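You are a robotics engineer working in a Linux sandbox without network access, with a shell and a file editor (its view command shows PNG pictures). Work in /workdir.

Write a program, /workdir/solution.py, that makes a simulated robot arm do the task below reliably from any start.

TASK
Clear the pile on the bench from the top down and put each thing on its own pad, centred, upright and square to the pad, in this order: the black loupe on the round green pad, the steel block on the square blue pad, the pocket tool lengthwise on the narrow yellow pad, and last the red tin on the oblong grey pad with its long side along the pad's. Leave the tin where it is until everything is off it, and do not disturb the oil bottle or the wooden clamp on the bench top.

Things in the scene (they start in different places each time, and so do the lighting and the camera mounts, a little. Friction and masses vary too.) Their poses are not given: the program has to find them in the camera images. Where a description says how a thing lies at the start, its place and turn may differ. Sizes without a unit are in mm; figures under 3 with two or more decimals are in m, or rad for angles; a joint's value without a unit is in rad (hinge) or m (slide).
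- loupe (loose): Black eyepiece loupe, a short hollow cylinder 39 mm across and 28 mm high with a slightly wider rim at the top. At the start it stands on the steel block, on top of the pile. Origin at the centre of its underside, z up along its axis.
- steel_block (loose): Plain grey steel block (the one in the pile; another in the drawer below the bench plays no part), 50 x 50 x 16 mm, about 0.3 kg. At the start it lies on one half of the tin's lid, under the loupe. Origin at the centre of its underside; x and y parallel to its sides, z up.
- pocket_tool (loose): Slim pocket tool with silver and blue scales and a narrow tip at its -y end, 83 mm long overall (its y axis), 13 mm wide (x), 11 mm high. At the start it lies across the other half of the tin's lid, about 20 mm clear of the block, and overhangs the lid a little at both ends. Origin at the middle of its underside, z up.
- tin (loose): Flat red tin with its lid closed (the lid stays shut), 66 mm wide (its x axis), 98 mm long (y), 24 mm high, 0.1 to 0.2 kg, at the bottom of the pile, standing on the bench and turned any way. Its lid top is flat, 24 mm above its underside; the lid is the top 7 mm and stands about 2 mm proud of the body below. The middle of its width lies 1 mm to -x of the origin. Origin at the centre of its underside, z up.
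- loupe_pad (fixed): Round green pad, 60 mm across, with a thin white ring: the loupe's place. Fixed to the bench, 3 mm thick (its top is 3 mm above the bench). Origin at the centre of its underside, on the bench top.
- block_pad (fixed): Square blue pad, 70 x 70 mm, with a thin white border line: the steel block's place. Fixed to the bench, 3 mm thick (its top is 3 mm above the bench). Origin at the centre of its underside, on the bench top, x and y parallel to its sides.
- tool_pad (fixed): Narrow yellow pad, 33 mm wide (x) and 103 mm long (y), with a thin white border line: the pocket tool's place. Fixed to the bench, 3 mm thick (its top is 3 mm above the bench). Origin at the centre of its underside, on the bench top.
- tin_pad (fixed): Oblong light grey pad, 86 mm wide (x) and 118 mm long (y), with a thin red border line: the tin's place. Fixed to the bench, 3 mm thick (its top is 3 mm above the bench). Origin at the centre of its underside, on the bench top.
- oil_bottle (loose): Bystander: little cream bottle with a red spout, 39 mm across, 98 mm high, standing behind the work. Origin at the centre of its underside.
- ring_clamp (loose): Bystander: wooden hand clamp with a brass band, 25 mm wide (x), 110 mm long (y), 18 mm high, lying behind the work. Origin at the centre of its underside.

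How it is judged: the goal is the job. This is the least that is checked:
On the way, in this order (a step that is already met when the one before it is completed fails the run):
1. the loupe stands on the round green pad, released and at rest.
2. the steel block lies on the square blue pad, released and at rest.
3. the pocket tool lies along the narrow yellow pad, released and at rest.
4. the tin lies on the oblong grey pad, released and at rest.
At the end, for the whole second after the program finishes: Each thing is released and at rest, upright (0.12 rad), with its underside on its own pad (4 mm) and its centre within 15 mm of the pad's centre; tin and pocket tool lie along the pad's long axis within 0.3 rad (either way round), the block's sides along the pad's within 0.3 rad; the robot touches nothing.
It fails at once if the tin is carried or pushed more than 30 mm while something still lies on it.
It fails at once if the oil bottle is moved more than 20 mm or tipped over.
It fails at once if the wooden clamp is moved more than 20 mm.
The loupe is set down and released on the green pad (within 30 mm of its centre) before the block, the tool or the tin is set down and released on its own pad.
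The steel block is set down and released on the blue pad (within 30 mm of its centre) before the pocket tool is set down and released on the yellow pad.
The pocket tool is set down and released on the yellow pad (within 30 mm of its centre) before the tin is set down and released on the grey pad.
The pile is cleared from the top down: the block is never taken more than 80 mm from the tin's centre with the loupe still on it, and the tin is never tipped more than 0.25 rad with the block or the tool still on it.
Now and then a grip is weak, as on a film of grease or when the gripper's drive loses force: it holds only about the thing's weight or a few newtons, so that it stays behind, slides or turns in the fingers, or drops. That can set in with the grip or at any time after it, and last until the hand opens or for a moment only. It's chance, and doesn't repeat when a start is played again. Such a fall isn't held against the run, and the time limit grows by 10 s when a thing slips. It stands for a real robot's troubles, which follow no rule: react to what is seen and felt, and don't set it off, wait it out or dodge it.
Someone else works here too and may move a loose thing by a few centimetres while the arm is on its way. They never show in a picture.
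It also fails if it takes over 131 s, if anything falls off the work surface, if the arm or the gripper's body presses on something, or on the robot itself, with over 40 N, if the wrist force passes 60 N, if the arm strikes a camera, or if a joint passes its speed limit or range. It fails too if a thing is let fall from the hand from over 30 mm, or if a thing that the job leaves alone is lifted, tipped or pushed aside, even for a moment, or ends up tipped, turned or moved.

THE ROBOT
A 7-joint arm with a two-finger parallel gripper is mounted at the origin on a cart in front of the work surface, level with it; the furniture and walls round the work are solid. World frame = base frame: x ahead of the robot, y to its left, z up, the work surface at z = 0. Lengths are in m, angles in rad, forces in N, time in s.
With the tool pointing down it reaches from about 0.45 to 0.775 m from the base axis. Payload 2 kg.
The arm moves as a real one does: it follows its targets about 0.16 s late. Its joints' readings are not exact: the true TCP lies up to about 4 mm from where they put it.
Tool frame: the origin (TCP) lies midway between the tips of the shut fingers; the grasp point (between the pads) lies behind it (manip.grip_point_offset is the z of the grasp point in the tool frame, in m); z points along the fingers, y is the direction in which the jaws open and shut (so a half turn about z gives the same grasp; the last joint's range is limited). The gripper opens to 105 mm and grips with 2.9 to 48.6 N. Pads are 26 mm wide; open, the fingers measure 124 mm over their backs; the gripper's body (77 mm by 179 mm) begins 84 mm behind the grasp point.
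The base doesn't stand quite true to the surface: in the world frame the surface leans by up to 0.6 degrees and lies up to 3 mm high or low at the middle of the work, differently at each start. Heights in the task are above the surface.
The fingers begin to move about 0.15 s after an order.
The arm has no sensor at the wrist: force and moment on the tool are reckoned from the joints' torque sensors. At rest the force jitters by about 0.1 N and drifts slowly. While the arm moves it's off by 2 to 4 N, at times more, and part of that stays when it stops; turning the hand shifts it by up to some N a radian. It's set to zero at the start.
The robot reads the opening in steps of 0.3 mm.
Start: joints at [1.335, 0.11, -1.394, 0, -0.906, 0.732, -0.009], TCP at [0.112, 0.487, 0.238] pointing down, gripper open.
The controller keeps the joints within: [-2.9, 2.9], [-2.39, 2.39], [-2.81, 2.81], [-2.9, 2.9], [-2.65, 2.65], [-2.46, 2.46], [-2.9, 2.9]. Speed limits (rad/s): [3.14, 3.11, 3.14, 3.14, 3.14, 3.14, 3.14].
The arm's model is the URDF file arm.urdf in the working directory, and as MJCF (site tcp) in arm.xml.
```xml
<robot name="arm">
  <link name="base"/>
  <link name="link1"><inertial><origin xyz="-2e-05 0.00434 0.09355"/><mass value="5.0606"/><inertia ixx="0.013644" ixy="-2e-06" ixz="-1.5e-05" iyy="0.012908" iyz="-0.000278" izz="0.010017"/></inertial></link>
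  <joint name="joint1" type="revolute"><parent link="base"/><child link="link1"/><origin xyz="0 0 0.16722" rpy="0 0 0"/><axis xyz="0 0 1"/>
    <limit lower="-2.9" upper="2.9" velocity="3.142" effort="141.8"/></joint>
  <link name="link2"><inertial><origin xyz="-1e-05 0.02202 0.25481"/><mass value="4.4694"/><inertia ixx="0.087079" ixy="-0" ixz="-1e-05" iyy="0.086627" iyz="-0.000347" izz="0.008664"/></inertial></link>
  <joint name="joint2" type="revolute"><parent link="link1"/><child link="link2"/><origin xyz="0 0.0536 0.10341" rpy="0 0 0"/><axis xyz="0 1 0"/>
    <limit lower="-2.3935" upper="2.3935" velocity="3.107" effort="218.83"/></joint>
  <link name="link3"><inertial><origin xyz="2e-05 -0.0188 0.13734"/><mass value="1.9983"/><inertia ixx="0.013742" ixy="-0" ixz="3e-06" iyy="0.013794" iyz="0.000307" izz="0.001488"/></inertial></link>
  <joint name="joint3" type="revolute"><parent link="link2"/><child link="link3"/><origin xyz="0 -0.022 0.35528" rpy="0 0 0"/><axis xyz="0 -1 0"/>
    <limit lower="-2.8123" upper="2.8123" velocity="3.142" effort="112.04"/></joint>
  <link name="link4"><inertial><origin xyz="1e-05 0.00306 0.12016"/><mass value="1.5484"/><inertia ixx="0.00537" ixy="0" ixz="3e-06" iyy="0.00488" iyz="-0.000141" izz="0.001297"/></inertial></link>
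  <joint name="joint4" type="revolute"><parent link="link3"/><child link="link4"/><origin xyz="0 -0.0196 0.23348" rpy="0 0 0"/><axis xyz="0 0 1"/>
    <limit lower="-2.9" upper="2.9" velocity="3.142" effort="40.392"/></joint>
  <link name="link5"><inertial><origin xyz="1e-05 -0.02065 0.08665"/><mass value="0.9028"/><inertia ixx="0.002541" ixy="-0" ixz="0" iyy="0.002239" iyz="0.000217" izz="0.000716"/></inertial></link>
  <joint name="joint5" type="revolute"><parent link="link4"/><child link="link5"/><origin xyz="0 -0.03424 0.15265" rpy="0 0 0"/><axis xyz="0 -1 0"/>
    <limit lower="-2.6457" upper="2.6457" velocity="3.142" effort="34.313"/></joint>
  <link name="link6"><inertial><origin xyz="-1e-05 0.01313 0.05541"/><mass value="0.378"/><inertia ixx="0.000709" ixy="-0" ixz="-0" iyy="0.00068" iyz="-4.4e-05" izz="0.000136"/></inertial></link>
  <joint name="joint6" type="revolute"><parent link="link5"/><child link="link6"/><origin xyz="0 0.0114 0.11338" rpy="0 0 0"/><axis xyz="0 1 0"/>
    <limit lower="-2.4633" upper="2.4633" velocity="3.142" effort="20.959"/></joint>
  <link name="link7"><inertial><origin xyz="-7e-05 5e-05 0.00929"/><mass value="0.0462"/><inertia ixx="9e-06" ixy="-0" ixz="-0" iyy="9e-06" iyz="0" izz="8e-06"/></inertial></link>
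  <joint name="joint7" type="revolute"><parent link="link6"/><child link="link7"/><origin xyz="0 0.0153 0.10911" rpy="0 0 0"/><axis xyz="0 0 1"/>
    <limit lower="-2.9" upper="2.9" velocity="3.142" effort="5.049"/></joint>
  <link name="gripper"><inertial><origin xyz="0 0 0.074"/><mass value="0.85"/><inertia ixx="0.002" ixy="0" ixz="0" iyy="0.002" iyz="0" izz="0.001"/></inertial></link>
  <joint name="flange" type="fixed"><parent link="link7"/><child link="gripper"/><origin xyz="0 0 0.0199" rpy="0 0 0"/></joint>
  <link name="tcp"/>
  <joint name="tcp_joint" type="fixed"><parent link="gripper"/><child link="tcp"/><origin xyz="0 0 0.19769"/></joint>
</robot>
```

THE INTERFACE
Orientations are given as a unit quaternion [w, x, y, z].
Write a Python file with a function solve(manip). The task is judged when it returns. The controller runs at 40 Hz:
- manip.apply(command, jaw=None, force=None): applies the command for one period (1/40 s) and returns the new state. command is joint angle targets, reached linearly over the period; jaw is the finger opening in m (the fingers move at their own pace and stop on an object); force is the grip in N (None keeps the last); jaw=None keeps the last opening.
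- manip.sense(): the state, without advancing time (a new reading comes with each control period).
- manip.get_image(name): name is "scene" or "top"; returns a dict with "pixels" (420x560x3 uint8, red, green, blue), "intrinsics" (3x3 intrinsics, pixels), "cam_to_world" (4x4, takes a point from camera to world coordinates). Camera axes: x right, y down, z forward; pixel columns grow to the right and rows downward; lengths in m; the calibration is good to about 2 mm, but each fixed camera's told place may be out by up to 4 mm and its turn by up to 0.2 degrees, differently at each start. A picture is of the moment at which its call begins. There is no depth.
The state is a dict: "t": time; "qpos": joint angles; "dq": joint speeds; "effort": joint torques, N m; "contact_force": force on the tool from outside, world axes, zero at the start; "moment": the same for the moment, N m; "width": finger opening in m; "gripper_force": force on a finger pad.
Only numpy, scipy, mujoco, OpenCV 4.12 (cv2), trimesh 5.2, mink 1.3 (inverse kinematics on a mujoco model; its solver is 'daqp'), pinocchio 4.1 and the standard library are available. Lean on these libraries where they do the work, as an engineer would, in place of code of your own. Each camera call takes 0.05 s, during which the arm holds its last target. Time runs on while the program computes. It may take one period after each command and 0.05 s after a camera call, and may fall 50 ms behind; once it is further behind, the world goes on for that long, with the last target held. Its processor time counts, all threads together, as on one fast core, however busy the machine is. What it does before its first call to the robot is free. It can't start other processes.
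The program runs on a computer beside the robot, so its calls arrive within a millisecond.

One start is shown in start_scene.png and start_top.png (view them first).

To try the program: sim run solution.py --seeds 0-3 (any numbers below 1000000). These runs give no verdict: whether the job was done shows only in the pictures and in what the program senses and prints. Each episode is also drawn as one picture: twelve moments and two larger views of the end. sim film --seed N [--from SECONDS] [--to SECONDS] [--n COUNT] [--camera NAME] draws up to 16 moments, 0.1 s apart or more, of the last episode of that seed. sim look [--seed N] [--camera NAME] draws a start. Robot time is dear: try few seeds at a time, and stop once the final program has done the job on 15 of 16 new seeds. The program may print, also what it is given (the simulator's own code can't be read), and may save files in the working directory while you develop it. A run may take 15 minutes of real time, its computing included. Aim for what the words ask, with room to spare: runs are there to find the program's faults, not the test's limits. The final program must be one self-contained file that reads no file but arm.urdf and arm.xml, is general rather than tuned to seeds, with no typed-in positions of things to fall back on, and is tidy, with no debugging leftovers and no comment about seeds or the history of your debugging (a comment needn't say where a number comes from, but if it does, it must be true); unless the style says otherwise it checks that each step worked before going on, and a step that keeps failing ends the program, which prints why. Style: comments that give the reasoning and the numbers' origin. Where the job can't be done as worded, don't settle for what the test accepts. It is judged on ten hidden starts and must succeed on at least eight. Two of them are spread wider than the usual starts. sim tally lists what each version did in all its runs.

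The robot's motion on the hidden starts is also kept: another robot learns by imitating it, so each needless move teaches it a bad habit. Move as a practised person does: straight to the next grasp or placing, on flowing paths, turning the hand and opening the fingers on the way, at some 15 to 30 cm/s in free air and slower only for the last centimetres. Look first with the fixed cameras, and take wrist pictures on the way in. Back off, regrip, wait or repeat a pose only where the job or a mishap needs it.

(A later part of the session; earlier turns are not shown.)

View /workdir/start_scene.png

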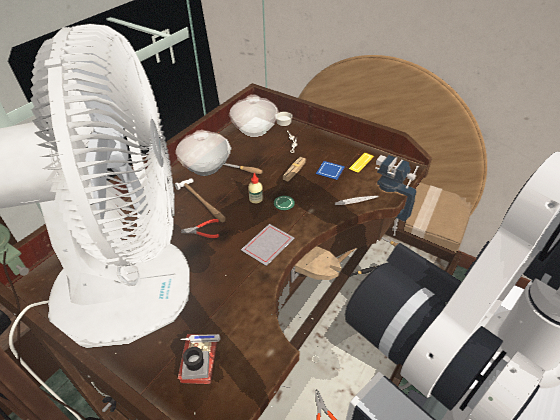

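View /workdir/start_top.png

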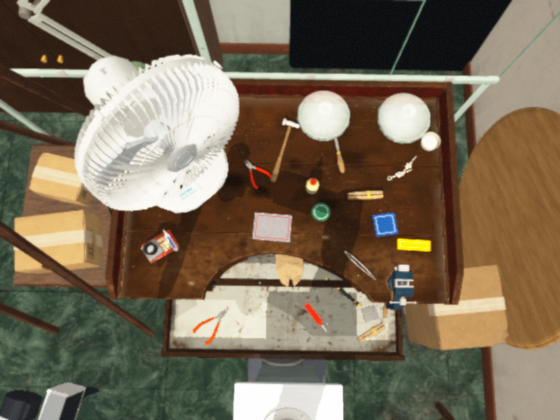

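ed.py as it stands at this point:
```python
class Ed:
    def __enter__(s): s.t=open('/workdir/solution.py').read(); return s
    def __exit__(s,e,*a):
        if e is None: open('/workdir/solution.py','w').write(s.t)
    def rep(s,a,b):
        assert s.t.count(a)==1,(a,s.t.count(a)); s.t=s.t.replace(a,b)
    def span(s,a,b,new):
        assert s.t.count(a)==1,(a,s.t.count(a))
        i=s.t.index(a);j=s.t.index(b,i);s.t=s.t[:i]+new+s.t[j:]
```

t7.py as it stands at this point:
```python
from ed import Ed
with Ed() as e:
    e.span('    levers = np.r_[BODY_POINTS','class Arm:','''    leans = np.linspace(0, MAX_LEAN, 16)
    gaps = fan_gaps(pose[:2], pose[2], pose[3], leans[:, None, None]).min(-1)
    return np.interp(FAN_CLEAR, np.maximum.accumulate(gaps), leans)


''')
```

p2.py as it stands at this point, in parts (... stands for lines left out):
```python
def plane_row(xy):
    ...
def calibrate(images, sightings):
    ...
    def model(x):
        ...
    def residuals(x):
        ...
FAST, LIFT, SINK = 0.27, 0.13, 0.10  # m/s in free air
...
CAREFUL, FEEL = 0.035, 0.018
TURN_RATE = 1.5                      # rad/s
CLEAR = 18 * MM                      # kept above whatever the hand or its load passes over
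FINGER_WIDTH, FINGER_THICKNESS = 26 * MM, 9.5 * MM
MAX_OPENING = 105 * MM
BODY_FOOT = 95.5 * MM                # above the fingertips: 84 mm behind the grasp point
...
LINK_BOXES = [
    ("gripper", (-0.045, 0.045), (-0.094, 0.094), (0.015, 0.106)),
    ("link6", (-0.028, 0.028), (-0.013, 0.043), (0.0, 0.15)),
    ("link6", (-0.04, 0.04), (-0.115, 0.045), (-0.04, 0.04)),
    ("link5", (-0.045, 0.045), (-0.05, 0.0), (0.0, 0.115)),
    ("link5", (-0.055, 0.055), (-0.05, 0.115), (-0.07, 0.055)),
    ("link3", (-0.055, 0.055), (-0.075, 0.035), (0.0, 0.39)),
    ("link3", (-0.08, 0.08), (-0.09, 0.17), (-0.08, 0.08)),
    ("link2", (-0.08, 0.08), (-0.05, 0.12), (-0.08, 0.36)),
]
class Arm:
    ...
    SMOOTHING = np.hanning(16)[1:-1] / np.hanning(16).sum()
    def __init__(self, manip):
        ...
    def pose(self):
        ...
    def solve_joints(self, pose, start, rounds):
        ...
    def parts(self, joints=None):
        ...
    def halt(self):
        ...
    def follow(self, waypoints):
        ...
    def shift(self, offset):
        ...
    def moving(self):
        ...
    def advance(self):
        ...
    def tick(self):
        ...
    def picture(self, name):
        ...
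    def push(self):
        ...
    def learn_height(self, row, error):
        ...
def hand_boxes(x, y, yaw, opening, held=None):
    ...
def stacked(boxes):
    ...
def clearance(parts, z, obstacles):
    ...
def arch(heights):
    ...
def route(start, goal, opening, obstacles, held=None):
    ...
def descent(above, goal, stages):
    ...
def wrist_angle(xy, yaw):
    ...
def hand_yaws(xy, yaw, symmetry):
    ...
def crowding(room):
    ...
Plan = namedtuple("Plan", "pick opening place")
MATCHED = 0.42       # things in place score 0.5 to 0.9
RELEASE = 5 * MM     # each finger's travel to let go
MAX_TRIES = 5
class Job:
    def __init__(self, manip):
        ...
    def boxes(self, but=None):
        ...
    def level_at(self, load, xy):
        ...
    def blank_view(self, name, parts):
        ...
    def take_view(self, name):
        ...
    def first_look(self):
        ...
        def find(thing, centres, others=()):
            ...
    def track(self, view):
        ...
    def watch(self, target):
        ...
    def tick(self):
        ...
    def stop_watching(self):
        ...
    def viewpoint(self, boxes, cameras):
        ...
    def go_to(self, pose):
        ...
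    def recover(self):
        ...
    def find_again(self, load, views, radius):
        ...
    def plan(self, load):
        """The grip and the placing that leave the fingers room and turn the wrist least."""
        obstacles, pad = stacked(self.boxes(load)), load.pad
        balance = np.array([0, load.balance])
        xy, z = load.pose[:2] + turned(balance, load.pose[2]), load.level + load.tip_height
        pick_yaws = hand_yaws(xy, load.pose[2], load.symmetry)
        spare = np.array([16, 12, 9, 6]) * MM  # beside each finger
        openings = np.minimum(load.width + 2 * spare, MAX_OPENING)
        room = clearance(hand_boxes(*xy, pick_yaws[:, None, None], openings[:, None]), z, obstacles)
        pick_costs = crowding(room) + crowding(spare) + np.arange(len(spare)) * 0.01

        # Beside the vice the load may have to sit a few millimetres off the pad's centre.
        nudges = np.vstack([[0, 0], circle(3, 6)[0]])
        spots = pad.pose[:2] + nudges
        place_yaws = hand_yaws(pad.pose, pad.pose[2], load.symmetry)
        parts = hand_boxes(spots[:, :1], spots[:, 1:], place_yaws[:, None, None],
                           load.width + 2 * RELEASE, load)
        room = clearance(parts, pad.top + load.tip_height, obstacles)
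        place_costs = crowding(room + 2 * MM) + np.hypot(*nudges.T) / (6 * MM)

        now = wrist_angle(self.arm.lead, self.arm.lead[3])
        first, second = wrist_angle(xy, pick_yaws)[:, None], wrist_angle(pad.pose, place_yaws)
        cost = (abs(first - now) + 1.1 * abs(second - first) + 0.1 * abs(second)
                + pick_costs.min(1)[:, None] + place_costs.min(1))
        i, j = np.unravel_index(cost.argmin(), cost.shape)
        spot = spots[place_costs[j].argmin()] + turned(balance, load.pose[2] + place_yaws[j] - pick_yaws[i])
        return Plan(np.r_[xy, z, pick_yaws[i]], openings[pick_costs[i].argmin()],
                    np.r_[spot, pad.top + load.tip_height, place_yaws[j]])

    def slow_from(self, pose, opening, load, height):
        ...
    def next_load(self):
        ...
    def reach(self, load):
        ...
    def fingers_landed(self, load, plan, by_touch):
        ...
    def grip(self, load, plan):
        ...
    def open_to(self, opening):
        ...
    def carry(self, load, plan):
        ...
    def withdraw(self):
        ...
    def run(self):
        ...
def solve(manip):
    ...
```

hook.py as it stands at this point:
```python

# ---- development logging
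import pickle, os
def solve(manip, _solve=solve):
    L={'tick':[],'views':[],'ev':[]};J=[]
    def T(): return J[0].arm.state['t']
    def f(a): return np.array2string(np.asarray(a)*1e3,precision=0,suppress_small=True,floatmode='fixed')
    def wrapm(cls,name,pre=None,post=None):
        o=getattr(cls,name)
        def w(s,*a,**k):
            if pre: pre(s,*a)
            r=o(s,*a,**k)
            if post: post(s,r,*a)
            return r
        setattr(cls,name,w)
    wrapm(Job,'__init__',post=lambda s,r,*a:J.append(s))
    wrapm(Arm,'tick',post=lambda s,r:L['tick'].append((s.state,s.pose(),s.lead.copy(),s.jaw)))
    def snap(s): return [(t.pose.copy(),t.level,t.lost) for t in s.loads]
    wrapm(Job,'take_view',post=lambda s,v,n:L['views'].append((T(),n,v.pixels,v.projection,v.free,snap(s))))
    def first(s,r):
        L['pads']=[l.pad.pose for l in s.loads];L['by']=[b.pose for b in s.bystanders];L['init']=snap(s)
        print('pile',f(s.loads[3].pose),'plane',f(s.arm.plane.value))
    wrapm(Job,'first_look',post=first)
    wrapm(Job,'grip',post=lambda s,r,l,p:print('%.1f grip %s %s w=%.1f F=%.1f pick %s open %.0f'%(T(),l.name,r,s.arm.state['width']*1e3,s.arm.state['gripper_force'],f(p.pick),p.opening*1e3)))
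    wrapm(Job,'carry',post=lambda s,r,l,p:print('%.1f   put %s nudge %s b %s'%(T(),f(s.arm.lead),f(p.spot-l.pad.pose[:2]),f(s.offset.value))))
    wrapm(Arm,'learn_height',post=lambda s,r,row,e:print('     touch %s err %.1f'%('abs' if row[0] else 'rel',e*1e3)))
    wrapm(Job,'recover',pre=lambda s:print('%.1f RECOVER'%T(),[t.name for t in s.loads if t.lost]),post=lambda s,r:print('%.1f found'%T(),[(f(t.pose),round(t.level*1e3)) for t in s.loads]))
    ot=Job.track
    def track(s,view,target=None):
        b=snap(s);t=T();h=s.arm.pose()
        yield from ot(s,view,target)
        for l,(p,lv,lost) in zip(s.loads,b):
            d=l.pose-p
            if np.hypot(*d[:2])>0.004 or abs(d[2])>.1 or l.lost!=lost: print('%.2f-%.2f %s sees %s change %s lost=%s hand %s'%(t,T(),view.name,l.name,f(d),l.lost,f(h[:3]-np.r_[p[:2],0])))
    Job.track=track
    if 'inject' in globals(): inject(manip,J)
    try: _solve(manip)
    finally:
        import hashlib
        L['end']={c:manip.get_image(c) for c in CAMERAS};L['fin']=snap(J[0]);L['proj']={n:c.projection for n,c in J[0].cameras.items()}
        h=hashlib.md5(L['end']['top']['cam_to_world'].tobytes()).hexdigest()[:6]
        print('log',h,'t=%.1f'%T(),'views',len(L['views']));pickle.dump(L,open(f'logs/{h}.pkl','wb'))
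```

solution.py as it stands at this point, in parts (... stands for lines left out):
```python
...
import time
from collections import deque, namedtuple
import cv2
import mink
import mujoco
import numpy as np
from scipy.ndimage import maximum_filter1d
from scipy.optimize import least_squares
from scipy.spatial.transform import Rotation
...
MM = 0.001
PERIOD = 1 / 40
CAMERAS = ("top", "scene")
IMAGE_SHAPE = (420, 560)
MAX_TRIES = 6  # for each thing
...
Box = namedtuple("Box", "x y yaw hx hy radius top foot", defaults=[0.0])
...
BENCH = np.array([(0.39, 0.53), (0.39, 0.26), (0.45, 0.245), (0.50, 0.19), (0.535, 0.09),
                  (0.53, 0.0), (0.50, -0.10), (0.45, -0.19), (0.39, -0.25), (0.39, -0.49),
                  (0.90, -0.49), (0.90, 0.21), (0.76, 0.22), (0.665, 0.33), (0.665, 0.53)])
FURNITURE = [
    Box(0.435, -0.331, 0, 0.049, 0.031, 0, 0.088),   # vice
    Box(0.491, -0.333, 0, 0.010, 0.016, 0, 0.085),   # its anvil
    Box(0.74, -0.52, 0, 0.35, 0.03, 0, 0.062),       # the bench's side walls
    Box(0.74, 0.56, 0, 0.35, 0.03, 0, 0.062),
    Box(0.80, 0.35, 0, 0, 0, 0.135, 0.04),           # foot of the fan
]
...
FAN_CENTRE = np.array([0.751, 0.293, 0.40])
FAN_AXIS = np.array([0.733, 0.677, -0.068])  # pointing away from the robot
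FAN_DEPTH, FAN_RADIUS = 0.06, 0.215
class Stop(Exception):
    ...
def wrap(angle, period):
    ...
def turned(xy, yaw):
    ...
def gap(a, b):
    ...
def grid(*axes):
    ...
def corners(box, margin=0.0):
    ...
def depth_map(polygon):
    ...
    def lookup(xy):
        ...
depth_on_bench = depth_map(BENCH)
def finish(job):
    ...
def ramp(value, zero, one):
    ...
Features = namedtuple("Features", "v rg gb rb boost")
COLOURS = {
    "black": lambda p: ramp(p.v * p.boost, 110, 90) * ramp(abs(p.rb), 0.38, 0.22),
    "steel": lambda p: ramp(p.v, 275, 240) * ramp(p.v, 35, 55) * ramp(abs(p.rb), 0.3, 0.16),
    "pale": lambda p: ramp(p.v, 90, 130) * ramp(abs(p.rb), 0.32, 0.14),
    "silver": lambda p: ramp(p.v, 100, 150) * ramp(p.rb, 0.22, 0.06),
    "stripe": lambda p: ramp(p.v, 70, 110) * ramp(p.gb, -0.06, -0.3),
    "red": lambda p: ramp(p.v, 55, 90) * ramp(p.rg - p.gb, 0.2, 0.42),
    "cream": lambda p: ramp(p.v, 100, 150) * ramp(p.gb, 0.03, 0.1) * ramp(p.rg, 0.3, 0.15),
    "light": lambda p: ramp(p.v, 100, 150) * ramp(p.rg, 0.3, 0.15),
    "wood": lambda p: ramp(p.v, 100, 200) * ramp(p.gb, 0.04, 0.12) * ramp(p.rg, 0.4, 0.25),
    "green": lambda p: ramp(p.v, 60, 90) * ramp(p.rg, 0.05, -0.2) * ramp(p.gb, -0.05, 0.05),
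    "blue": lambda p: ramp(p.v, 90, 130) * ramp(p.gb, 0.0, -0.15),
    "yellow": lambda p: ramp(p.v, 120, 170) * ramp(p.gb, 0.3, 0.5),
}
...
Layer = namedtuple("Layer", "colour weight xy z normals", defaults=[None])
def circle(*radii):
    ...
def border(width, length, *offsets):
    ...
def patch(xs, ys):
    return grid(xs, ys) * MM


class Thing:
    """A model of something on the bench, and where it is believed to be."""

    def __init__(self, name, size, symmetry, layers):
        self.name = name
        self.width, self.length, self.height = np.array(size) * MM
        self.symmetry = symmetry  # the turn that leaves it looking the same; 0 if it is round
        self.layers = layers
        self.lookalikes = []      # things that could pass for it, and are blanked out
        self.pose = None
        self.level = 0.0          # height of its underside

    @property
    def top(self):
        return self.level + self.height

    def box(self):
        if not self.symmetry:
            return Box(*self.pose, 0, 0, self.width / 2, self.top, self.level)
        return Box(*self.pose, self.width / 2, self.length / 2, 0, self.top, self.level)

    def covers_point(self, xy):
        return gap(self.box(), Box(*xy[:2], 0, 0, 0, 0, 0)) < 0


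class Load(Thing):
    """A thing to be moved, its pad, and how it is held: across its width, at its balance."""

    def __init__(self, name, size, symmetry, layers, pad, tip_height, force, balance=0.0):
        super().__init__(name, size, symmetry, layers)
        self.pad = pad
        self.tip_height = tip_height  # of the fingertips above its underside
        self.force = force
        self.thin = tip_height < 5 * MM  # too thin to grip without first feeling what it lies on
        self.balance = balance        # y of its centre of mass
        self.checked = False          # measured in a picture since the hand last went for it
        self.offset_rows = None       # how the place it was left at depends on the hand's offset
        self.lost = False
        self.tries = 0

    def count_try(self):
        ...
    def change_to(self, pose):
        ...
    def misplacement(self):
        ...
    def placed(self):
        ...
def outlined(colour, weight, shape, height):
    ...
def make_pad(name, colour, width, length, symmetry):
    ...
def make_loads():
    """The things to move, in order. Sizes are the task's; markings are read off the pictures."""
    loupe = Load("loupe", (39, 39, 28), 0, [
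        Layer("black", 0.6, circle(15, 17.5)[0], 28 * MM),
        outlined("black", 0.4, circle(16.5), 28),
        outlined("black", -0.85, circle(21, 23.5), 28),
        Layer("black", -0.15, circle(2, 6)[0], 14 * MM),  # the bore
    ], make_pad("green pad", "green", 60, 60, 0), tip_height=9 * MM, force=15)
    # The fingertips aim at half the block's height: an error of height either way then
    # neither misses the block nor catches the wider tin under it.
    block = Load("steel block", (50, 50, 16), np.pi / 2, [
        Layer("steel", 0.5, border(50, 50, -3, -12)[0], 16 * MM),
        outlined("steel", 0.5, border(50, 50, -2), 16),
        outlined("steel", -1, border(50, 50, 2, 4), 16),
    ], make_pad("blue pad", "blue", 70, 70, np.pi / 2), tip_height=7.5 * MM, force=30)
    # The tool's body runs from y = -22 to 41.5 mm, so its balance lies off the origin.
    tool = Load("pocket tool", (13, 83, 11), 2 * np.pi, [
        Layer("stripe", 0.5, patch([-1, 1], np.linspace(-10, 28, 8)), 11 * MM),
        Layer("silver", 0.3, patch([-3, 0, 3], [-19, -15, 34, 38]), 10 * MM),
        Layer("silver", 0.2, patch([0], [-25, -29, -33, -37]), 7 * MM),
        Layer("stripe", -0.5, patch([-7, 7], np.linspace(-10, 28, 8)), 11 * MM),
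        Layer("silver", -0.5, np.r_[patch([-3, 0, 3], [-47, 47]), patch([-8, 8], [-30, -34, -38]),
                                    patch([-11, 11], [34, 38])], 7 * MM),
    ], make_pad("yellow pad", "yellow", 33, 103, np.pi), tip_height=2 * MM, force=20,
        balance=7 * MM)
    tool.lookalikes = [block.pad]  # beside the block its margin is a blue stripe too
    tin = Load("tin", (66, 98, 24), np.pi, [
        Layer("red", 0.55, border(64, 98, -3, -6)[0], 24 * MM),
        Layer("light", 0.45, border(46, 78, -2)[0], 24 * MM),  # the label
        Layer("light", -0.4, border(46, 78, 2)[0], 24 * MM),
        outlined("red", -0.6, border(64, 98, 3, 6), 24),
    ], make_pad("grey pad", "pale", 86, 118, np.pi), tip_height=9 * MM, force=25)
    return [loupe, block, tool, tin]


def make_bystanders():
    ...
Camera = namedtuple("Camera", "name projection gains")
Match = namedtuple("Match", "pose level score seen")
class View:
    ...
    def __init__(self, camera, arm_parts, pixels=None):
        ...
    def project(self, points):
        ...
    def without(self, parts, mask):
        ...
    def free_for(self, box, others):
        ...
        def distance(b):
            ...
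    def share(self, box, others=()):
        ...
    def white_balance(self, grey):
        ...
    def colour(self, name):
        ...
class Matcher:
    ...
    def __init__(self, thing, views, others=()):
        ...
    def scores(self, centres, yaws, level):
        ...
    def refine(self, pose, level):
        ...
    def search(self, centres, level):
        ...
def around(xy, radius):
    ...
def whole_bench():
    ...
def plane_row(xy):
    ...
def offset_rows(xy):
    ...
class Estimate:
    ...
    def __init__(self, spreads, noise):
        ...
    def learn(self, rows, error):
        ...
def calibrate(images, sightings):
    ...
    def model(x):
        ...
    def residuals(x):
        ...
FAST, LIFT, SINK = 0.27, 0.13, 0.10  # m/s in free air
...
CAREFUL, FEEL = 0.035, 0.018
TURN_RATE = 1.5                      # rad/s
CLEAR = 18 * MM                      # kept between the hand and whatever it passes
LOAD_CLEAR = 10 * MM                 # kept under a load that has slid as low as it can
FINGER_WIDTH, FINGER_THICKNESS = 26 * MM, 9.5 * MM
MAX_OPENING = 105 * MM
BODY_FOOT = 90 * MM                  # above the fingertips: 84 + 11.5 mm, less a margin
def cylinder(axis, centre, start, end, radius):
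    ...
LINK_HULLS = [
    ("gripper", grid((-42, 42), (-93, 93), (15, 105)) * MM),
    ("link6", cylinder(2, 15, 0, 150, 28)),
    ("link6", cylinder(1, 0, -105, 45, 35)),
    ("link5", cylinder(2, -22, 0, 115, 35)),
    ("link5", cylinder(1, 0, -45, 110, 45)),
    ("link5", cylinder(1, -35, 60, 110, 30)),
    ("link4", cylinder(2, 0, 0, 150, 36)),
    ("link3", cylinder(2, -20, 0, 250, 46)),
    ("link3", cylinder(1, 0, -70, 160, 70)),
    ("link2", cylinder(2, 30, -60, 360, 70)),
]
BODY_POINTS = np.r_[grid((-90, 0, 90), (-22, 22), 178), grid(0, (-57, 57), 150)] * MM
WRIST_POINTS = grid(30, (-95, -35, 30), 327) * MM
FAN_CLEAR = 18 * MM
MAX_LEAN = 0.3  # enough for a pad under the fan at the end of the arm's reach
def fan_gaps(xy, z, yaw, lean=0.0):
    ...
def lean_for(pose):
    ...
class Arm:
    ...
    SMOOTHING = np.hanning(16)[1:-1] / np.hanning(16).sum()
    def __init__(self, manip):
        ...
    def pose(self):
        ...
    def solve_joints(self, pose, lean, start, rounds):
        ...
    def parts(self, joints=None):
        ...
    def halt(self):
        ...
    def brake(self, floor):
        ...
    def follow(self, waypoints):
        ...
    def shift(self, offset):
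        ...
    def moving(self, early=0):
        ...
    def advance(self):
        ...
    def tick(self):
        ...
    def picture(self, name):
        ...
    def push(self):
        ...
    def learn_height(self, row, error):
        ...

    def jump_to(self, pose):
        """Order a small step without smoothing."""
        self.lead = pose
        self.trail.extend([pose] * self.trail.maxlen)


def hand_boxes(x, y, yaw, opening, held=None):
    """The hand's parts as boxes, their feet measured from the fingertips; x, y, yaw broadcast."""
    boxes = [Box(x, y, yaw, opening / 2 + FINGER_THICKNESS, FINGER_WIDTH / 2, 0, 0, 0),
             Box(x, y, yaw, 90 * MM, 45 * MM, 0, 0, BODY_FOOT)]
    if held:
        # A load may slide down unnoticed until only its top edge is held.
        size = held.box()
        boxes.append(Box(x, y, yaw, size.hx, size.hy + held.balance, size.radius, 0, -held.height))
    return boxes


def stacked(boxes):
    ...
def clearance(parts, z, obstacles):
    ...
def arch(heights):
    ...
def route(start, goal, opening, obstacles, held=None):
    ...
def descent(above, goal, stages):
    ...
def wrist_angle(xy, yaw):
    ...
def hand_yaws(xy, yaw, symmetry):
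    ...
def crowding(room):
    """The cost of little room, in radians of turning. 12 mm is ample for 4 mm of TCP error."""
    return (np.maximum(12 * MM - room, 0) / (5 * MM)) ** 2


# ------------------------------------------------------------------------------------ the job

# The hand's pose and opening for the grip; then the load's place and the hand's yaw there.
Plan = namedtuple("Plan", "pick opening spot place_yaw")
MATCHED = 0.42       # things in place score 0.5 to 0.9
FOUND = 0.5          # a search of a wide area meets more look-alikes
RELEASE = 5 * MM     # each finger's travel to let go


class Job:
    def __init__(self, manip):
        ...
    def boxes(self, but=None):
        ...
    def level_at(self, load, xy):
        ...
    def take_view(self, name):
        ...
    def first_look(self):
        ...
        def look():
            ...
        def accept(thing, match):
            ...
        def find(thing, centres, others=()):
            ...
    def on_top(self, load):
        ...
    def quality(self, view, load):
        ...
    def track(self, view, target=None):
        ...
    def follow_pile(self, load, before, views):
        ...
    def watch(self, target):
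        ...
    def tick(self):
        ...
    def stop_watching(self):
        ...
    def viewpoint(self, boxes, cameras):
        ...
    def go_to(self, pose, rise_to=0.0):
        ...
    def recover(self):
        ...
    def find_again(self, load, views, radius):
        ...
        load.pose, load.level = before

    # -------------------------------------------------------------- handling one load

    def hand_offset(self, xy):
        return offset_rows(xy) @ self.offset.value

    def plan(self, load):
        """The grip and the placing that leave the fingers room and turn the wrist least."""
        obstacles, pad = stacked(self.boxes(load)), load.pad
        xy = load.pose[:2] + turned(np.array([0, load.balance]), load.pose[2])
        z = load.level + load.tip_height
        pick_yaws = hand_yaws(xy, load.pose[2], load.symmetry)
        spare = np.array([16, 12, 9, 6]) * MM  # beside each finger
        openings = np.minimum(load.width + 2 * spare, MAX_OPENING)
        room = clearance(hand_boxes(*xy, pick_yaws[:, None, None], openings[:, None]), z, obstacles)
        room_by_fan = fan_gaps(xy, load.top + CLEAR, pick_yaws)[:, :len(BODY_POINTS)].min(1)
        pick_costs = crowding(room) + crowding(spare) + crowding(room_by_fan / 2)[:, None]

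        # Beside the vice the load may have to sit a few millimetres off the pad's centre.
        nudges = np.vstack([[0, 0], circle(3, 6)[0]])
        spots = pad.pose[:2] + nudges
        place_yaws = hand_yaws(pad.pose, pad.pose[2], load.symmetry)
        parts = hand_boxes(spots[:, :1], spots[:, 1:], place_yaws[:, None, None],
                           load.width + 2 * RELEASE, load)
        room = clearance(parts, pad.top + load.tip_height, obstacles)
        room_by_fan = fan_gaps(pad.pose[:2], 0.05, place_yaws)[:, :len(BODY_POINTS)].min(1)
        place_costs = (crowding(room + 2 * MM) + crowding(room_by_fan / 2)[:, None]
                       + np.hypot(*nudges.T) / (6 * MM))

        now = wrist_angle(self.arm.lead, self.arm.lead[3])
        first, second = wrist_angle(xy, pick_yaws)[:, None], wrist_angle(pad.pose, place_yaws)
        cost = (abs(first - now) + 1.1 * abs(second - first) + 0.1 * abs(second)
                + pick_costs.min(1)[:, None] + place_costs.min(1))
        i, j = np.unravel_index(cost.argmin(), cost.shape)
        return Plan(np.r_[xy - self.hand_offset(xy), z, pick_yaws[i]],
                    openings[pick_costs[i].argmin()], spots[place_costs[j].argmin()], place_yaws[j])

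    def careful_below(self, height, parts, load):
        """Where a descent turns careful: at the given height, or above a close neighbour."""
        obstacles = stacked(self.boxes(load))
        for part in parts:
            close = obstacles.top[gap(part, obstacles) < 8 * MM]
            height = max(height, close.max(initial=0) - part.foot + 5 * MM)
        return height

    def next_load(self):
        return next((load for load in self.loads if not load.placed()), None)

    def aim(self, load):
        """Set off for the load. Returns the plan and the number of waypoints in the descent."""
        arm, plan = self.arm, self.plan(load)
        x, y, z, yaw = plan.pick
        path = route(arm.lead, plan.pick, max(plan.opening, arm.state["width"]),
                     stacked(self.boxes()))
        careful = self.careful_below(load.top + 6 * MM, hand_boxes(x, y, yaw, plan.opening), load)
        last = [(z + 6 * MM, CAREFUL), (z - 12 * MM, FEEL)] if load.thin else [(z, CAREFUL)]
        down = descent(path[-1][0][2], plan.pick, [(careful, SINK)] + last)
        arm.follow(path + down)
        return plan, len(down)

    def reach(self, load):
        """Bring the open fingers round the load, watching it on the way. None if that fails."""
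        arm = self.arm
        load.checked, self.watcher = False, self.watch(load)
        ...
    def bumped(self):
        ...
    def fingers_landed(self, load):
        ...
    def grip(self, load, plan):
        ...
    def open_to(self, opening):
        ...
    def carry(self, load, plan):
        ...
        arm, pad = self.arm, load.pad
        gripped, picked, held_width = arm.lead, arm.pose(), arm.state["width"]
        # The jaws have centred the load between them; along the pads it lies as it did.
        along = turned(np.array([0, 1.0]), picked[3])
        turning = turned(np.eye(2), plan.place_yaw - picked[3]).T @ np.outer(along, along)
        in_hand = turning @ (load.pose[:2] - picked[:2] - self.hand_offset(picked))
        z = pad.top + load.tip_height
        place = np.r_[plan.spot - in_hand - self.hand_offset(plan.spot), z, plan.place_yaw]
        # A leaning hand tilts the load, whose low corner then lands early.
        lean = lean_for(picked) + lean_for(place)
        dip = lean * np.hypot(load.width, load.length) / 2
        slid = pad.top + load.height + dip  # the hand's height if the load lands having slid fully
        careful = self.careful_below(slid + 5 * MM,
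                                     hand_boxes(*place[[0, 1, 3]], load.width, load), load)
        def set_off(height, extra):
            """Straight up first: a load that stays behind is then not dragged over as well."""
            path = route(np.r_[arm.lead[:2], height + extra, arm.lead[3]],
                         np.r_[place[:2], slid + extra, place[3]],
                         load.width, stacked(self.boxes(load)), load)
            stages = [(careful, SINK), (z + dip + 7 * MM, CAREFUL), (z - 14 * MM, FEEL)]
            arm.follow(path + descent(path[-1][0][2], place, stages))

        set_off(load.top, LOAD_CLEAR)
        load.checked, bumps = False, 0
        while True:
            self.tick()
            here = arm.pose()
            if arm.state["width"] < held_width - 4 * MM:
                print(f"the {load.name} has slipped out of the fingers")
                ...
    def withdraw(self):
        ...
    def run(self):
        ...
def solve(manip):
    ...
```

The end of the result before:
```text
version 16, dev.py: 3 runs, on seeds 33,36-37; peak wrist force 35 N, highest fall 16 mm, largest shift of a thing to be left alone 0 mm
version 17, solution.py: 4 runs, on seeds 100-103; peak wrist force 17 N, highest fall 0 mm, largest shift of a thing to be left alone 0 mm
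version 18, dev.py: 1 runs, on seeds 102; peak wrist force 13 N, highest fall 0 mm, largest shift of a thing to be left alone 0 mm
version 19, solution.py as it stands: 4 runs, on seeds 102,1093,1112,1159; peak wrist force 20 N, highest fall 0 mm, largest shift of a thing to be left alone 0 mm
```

```bash
cd /workdir && cat > t9.py <<'EOF'
import numpy as np,solution as S
np.set_printoptions(precision=3,suppress=True,linewidth=200)
class M:
    def sense(s): return dict(qpos=[1.335,.11,-1.394,0,-.906,.732,-.009],contact_force=np.zeros(3),width=.02)
O=np.load('survey.npy');J=S.Job(M());R=[]
for i,o in enumerate(O):
    lo,bl,to,tin=J.loads
    for k,l in enumerate(J.loads): l.pad.pose=o[k,:3]
    tin.pose=o[4,:3];tin.level=0
    bl.pose=np.r_[tin.pose[:2]+S.turned(np.array([0,.02]),tin.pose[2]),tin.pose[2]];lo.pose=bl.pose*(1,1,0)
    to.pose=np.r_[tin.pose[:2]+S.turned(np.array([0,-.032]),tin.pose[2]),tin.pose[2]+1.57];bl.level=to.level=.024;lo.level=.04
    J.bystanders[0].pose=np.array([.78,-.03,0]);J.bystanders[1].pose=np.array([.8,-.25,0])
    for l in J.loads:
        p=J.plan(l);ob=S.stacked(S.FURNITURE)
        a=S.clearance(S.hand_boxes(*p.pick[[0,1,3]],p.opening),p.pick[2],ob)
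        b=S.clearance(S.hand_boxes(*p.spot,p.place_yaw,l.width+.01,l),l.pad.top+l.tip_height,ob)
        R.append((min(a,b),1000+i,l.name,round(a*1e3),round(b*1e3),l.pad.pose,np.hypot(*(p.spot-l.pad.pose[:2])).round(3),l.pose))
        l.pose=np.r_[p.spot,l.pad.pose[2]];l.level=.003
for r in sorted(R,key=lambda r:r[0])[:16]: print(*r[1:])
EOF
python t9.py
```

```text
1139 tin 77 -11 [ 0.533 -0.348  2.896] 0.006 [ 0.59  -0.217  1.584]
1060 tin 211 -7 [ 0.527 -0.352 -0.059] 0.006 [ 0.603 -0.004  1.716]
1049 pocket tool 144 -2 [ 0.515 -0.333  0.108] 0.006 [0.466 0.354 4.484]
1107 tin 250 -2 [ 0.541 -0.341  0.089] 0.006 [ 0.579 -0.052  2.662]
1066 pocket tool 75 -2 [ 0.515 -0.333 -0.022] 0.006 [0.625 0.183 3.841]
1134 tin 82 1 [ 0.543 -0.359  3.087] 0.006 [0.504 0.391 1.016]
1110 tin 118 1 [ 0.537 -0.372  2.809] 0.006 [0.504 0.247 0.874]
1118 tin 58 4 [ 0.534 -0.376  2.789] 0.006 [ 0.589 -0.289  1.257]
1052 tin 101 6 [ 0.552 -0.351  0.299] 0.003 [0.511 0.285 2.844]
1008 pocket tool 41 7 [ 0.525 -0.339  0.26 ] 0.006 [0.619 0.25  3.079]
1128 tin 7 208 [ 0.655 -0.091  2.797] 0.0 [ 0.541 -0.391  2.661]
1108 pocket tool 131 7 [ 0.527 -0.318  0.251] 0.003 [0.491 0.387 2.971]
1132 steel block 195 7 [ 0.534 -0.33  -0.06 ] 0.0 [0.458 0.284 1.591]
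1005 pocket tool 94 8 [ 0.533 -0.349  0.308] 0.0 [0.679 0.14  2.375]
1037 pocket tool 31 8 [ 0.529 -0.394  0.296] 0.0 [0.702 0.182 3.338]
1114 tin 8 239 [ 0.676 -0.065  0.183] 0.0 [ 0.556 -0.369  3.02 ]
```

```bash
cd /workdir && for s in 1139 1049 1060; do p=$(sim look --seed $s --camera scene | awk '/picture/{print $2}'); cp $p looks_s$s.png; done; python - <<'EOF'
import cv2,numpy as np
r=[]
for s in(1139,1049,1060):
    a=cv2.imread(f'looks/{s}.png')[180:300,350:460];b=cv2.imread(f'looks_s{s}.png')[120:240,345:455]
    r.append(np.vstack([cv2.resize(x,None,fx=4.5,fy=4.5,interpolation=cv2.INTER_CUBIC) for x in(a,b)]))
cv2.imwrite('v.png',np.clip(np.hstack(r).astype(float)*1.3,0,255).astype('u1'))
EOF
rm looks_s*.png; cat probe.py | tail -30; cat p1.py p2.py | tail -40
```

View /workdir/v.png

```text

def solve(manip):
    a=Arm(manip);a.jaw=0.02;f=open('pr.txt','w')
    def go(p,v=0.2):
        a.follow([(np.array(p,float),v)])
        while a.moving(): a.tick()
    go([0.45,0.42,0.1,1.57])
    for y,z,x0,x1 in[(.45,.02,.505,.62),(.45,.11,.495,.62),(.40,.11,.515,.62),(.40,.02,.535,.62),(.35,.02,.555,.64),(.35,.11,.535,.64),(.29,.11,.575,.68),(.22,.11,.625,.73),(.15,.11,.69,.77)]:
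        go([min(a.lead[0],x0)-.005,y,z,1.57]);go([x0,y,z,1.57],.08)
        for _ in range(10): a.tick()
        a.follow([(np.array([x1,y,z,1.57]),0.008)]);M=deque([a.state['effort']]*8,maxlen=8);hit=False
        for _ in range(24): a.tick();M.append(a.state['effort'])
        while a.moving():
            a.tick();M.append(a.state['effort']);f.write(f"{a.state['t']:.2f} {(a.pose()*1e3).round(1)} {a.state['effort'].round(1)}\n");f.flush()
            if np.linalg.norm(a.push())>6 or np.abs(M[-1]-M[0]).max()>2.5: hit=True;break
        print(hit,(a.pose()*1e3).round(0),a.push().round(1),(M[-1]-M[0]).round(2),flush=True)
        a.halt();a.jump_to(a.lead-(.008,0,0,0));go(a.lead-(.02,0,0,0),.1)
        self.watcher = self.watch(None)
        self.go_to(self.viewpoint([load.box() for load in unchecked or self.loads], 1))
        for _ in range(40):
            if all(load.checked or load.lost for load in self.loads) and not self.in_doubt:
                break
            self.tick()
        self.stop_watching()
        for load in self.loads:
            load.lost |= not load.checked

    def run(self):
        self.first_look()
        self.arm.jaw = self.arm.state["width"]
        while True:
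            if any(load.lost for load in self.loads):
                self.recover()
            load = self.next_load()
            if load is None:
                if all(load.checked for load in self.loads):
                    return
                self.withdraw()
                continue
            load.tries += 1
            if load.tries > MAX_TRIES:
                raise Stop(f"the {load.name} is not on its pad after {MAX_TRIES} tries")
            plan = self.reach(load)
            if plan and self.grip(load, plan):
                self.carry(load, plan)


def solve(manip):
    job = Job(manip)
    try:
        job.run()
    except Stop as reason:
        print(f"stopped: {reason}")
        return
    for load in job.loads:
        distance, turn = load.misplacement()
        print(f"{load.name}: {distance / MM:.1f} mm from its pad's centre, turned {turn:.2f} rad")
```

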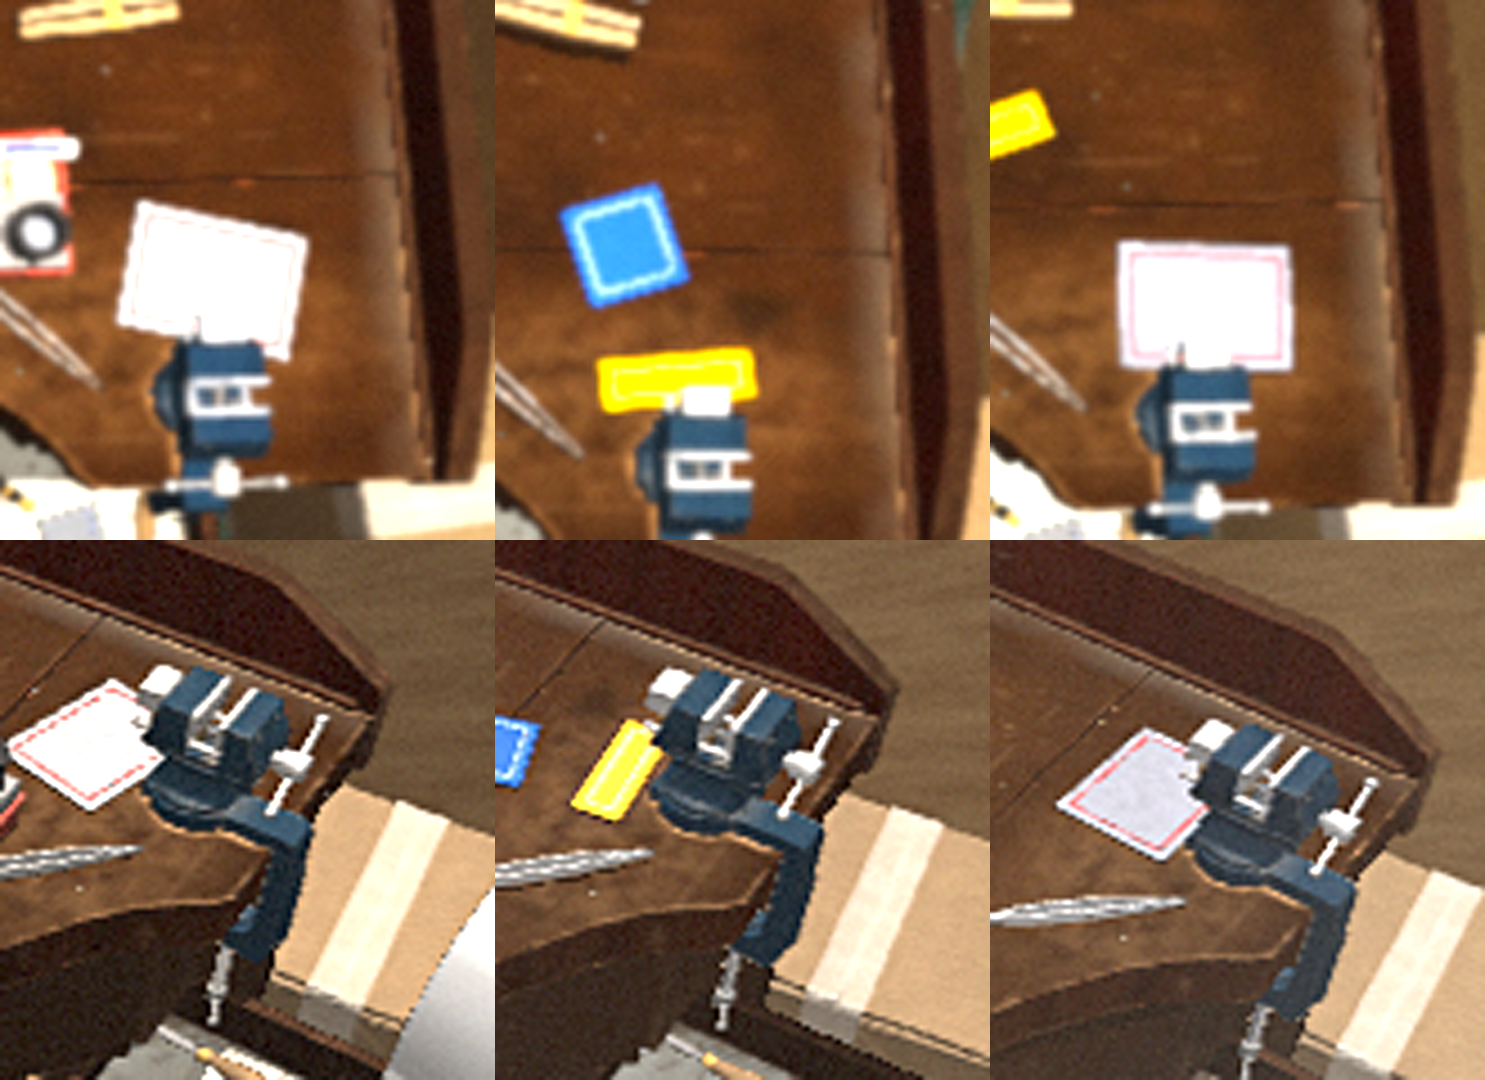

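```bash
cd /workdir && cp solution.py solution_v19.bak && cat > t7.py <<'EOF'
from ed import Ed
with Ed() as e:
    e.rep('its pad, and how it is held: across its width, at its balance."""','its pad, and how it is held: always across its width."""')
    e.rep('tip_height, force, balance=0.0):','tip_height, force, grips=(0,)):')
    e.rep('''        self.balance = balance        # y of its centre of mass
''','''        self.grips = np.array(grips) * MM  # where along y it can be held; first, its balance
''')
    e.rep('''force=20,
        balance=7 * MM)''','''force=20,
        grips=(7, 19, 30))''')
    e.rep('''    tin = Load("tin", (66''','''    # Held 26 mm off its middle, a tin of 0.2 kg twists the pads with 0.05 N m. At 25 N they bear
    # some three times that.
    tin = Load("tin", (66''')
    e.rep('tip_height=9 * MM, force=25)','tip_height=9 * MM, force=25,\n        grips=(0, -13, 13, -26, 26))')
    e.rep('''        size = held.box()
        boxes.append(Box(x, y, yaw, size.hx, size.hy + held.balance, size.radius, 0, -held.height))
''','''        load, offset = held
        centre = np.stack(np.broadcast_arrays(x, y), -1) - turned(np.array([0, offset]), yaw)
        boxes.append(load.box()._replace(x=centre[..., 0], y=centre[..., 1], yaw=yaw,
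                                         foot=-load.height))
''')
    e.rep('''def hand_boxes(x, y, yaw, opening, held=None):
''','''Held = namedtuple("Held", "load offset")  # offset: from the load's origin to the hand, along y


def hand_boxes(x, y, yaw, opening, held=None):
''')
    e.rep('''# The hand's pose and opening for the grip; then the load's place and the hand's yaw there.
Plan = namedtuple("Plan", "pick opening spot place_yaw")''','''# The hand's pose and opening for the grip, and how the load then lies in it; the load's place
# against its pad's centre and the hand's yaw there; the cost in radians of turning.
Plan = namedtuple("Plan", "pick opening held nudge place_yaw cost")''')
    e.span('    def plan(self, load):','    def careful_below','''    def plan(self, load):
        """The grip and the placing that leave the fingers room and turn the wrist least.

        The vice's anvil overhangs some pads. Only for the like of that is a load held off its
        balance, with the fingers beside what is in the way.
        """
        best, cramped = self.plan_grip(load, load.grips[0])
        if cramped:
            others = [self.plan_grip(load, along)[0] for along in load.grips[1:]]
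            best = min([best] + others, key=lambda plan: plan.cost)
        return best

    def plan_grip(self, load, along):
        """The best plan for a grip at one place along the load, and whether it is cramped."""
        obstacles, pad = stacked(self.boxes(load)), load.pad
        xy = load.pose[:2] + turned(np.array([0, along]), load.pose[2])
        z = load.level + load.tip_height
        pick_yaws = hand_yaws(xy, load.pose[2], load.symmetry)
        spare = np.array([16, 12, 9, 6]) * MM  # beside each finger
        openings = np.minimum(load.width + 2 * spare, MAX_OPENING)
        room = clearance(hand_boxes(*xy, pick_yaws[:, None, None], openings[:, None]), z, obstacles)
        room_by_fan = fan_gaps(xy, load.top + CLEAR, pick_yaws)[:, :len(BODY_POINTS)].min(1)
        pick_costs = crowding(room) + crowding(spare) + crowding(room_by_fan / 2)[:, None]

        # Beside the vice the load may have to sit a few millimetres off the pad's centre.
        nudges = np.vstack([[0, 0], circle(3, 6)[0]])
        place_yaws = hand_yaws(pad.pose, pad.pose[2], load.symmetry)
        room_by_fan = fan_gaps(pad.pose[:2], 0.05, place_yaws)[:, :len(BODY_POINTS)].min(1)
        offsets = along * np.sign(np.cos(pick_yaws - load.pose[2]))
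        place_costs = {}
        for offset in set(offsets):
            spots = pad.pose[:2] + nudges + turned(np.array([0, offset]), place_yaws[:, None])
            parts = hand_boxes(spots[..., :1], spots[..., 1:], place_yaws[:, None, None],
                               load.width + 2 * RELEASE, Held(load, offset))
            # Fingers and load count separately: a load with no room must not excuse the fingers.
            rooms = [clearance(some, pad.top + load.tip_height, obstacles) + 2 * MM
                     for some in (parts[:2], parts[2:])]
            place_costs[offset] = (sum(map(crowding, rooms)) + crowding(room_by_fan / 2)[:, None]
                                   + np.hypot(*nudges.T) / (6 * MM))
        place_costs = np.array([place_costs[offset] for offset in offsets])

        now = wrist_angle(self.arm.lead, self.arm.lead[3])
        first, second = wrist_angle(xy, pick_yaws)[:, None], wrist_angle(pad.pose, place_yaws)
        cramp = pick_costs.min(1)[:, None] + place_costs.min(2)
        cost = (abs(first - now) + 1.1 * abs(second - first) + 0.1 * abs(second) + cramp
                + abs(along - load.grips[0]) / (20 * MM))
        i, j = np.unravel_index(cost.argmin(), cost.shape)
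        plan = Plan(np.r_[xy - self.hand_offset(xy), z, pick_yaws[i]],
                    openings[pick_costs[i].argmin()], Held(load, offsets[i]),
                    nudges[place_costs[i, j].argmin()], place_yaws[j], cost[i, j])
        return plan, cramp[i, j] > 1

''')
    e.span('        place = np.r_[plan.spot','        set_off(load.top, LOAD_CLEAR)','''        spot = pad.pose[:2] + plan.nudge
        place = np.r_[spot - in_hand - self.hand_offset(spot), z, plan.place_yaw]
        # A load nudged away from something comes down further off still, and slants in low.
        x, y = place[:2] + 2 * plan.nudge
        # A leaning hand tilts the load, whose low corner then lands early.
        lean = lean_for(picked) + lean_for(place)
        dip = lean * np.hypot(load.width, load.length) / 2
        slid = pad.top + load.height + dip  # the hand's height if the load lands having slid fully
        careful = self.careful_below(slid + 5 * MM,
                                     hand_boxes(x, y, place[3], load.width, plan.held), load)

        def set_off(height, extra):
            """Straight up first: a load that stays behind is then not dragged over as well."""
            above = np.array([x, y, slid + extra, place[3]])
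            path = route(np.r_[arm.lead[:2], height + extra, arm.lead[3]], above,
                         load.width, stacked(self.boxes(load)), plan.held)
            path += descent(path[-1][0][2], above, [(careful, SINK)])
            stages = [(z + dip + 7 * MM, CAREFUL), (z - 14 * MM, FEEL)]
            arm.follow(path + descent(np.inf, place, stages))

''')
EOF
python t7.py; awk 'length>100{print FILENAME": "FNR}' solution.py
python - <<'EOF'
s=open('/workdir/t9.py').read()
s=s.replace("p=J.plan(l);","t0=time.time();p=J.plan(l);dt=time.time()-t0;T.append(dt);spot=l.pad.pose[:2]+p.nudge;h=spot+S.turned(np.array([0,p.held.offset]),p.place_yaw);").replace("import numpy","import time;T=[];import numpy")
s=s.replace("b=S.clearance(S.hand_boxes(*p.spot,p.place_yaw,l.width+.01,l),l.pad.top+l.tip_height,ob)","P=S.hand_boxes(*h,p.place_yaw,l.width+.01,p.held);b=S.clearance(P[:2],l.pad.top+l.tip_height,ob);c=S.clearance(P[2:],l.pad.top+l.tip_height,ob)")
s=s.replace("l.pad.pose,np.hypot(*(p.spot-l.pad.pose[:2])).round(3),l.pose","round(c*1e3),l.pad.pose,p.nudge,p.held.offset").replace("np.r_[p.spot,","np.r_[spot,")
s+="print(np.percentile(T,[50,90,100]),sum(abs(r[-1])>.008 for r in R))\n"
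open('/workdir/t9.py','w').write(s)
EOF
python t9.py; sed -i 's/f(p.spot-l.pad.pose\[:2\])/f(np.r_[p.nudge,p.held.offset])/' hook.py; grep -n "spot\|balance\|hand_boxes\|route(" t3.py t6.py inj*.py
```

```text
1139 tin 103 2 3 [ 0.533 -0.348  2.896] [ 0.005 -0.004] -0.026000000000000002
1060 tin 195 4 -2 [ 0.527 -0.352 -0.059] [ 0.005 -0.004] -0.026000000000000002
1066 pocket tool 76 6 9 [ 0.515 -0.333 -0.022] [ 0.002 -0.006] -0.03
1108 pocket tool 131 7 22 [ 0.527 -0.318  0.251] [0.003 0.001] 0.007
1134 tin 89 7 9 [ 0.543 -0.359  3.087] [0. 0.] -0.013000000000000001
1049 pocket tool 149 7 9 [ 0.515 -0.333  0.108] [ 0.004 -0.005] -0.03
1118 tin 70 8 11 [ 0.534 -0.376  2.789] [ 0.003 -0.001] -0.013000000000000001
1052 tin 101 8 10 [ 0.552 -0.351  0.299] [ 0.005 -0.004] 0.0
1011 steel block 196 8 21 [ 0.478 -0.409  0.292] [-0.    -0.003] 0.0
1005 pocket tool 94 8 17 [ 0.533 -0.349  0.308] [0.003 0.   ] 0.007
1073 loupe 270 9 8 [ 0.526 -0.33   0.   ] [0.003 0.   ] -0.0
1123 pocket tool 136 9 23 [ 0.525 -0.321  0.025] [0.006 0.   ] -0.007
1110 tin 112 9 12 [ 0.537 -0.372  2.809] [ 0.002 -0.002] -0.013000000000000001
1128 tin 9 229 208 [ 0.655 -0.091  2.797] [0. 0.] -0.013000000000000001
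1107 tin 224 10 8 [ 0.541 -0.341  0.089] [ 0.003 -0.001] 0.026000000000000002
1061 pocket tool 155 10 25 [ 0.532 -0.356  2.826] [0. 0.] -0.007
[0.001 0.002 0.007] 24
inj2.py:20:            done.add(l.name);st.update(t=s.arm.state['t']+.6+rng.uniform(.1,.6)*np.hypot(*(p.spot-l.pose[:2]))/.27,n=0,l=l,w=s.arm.state['width'])
```

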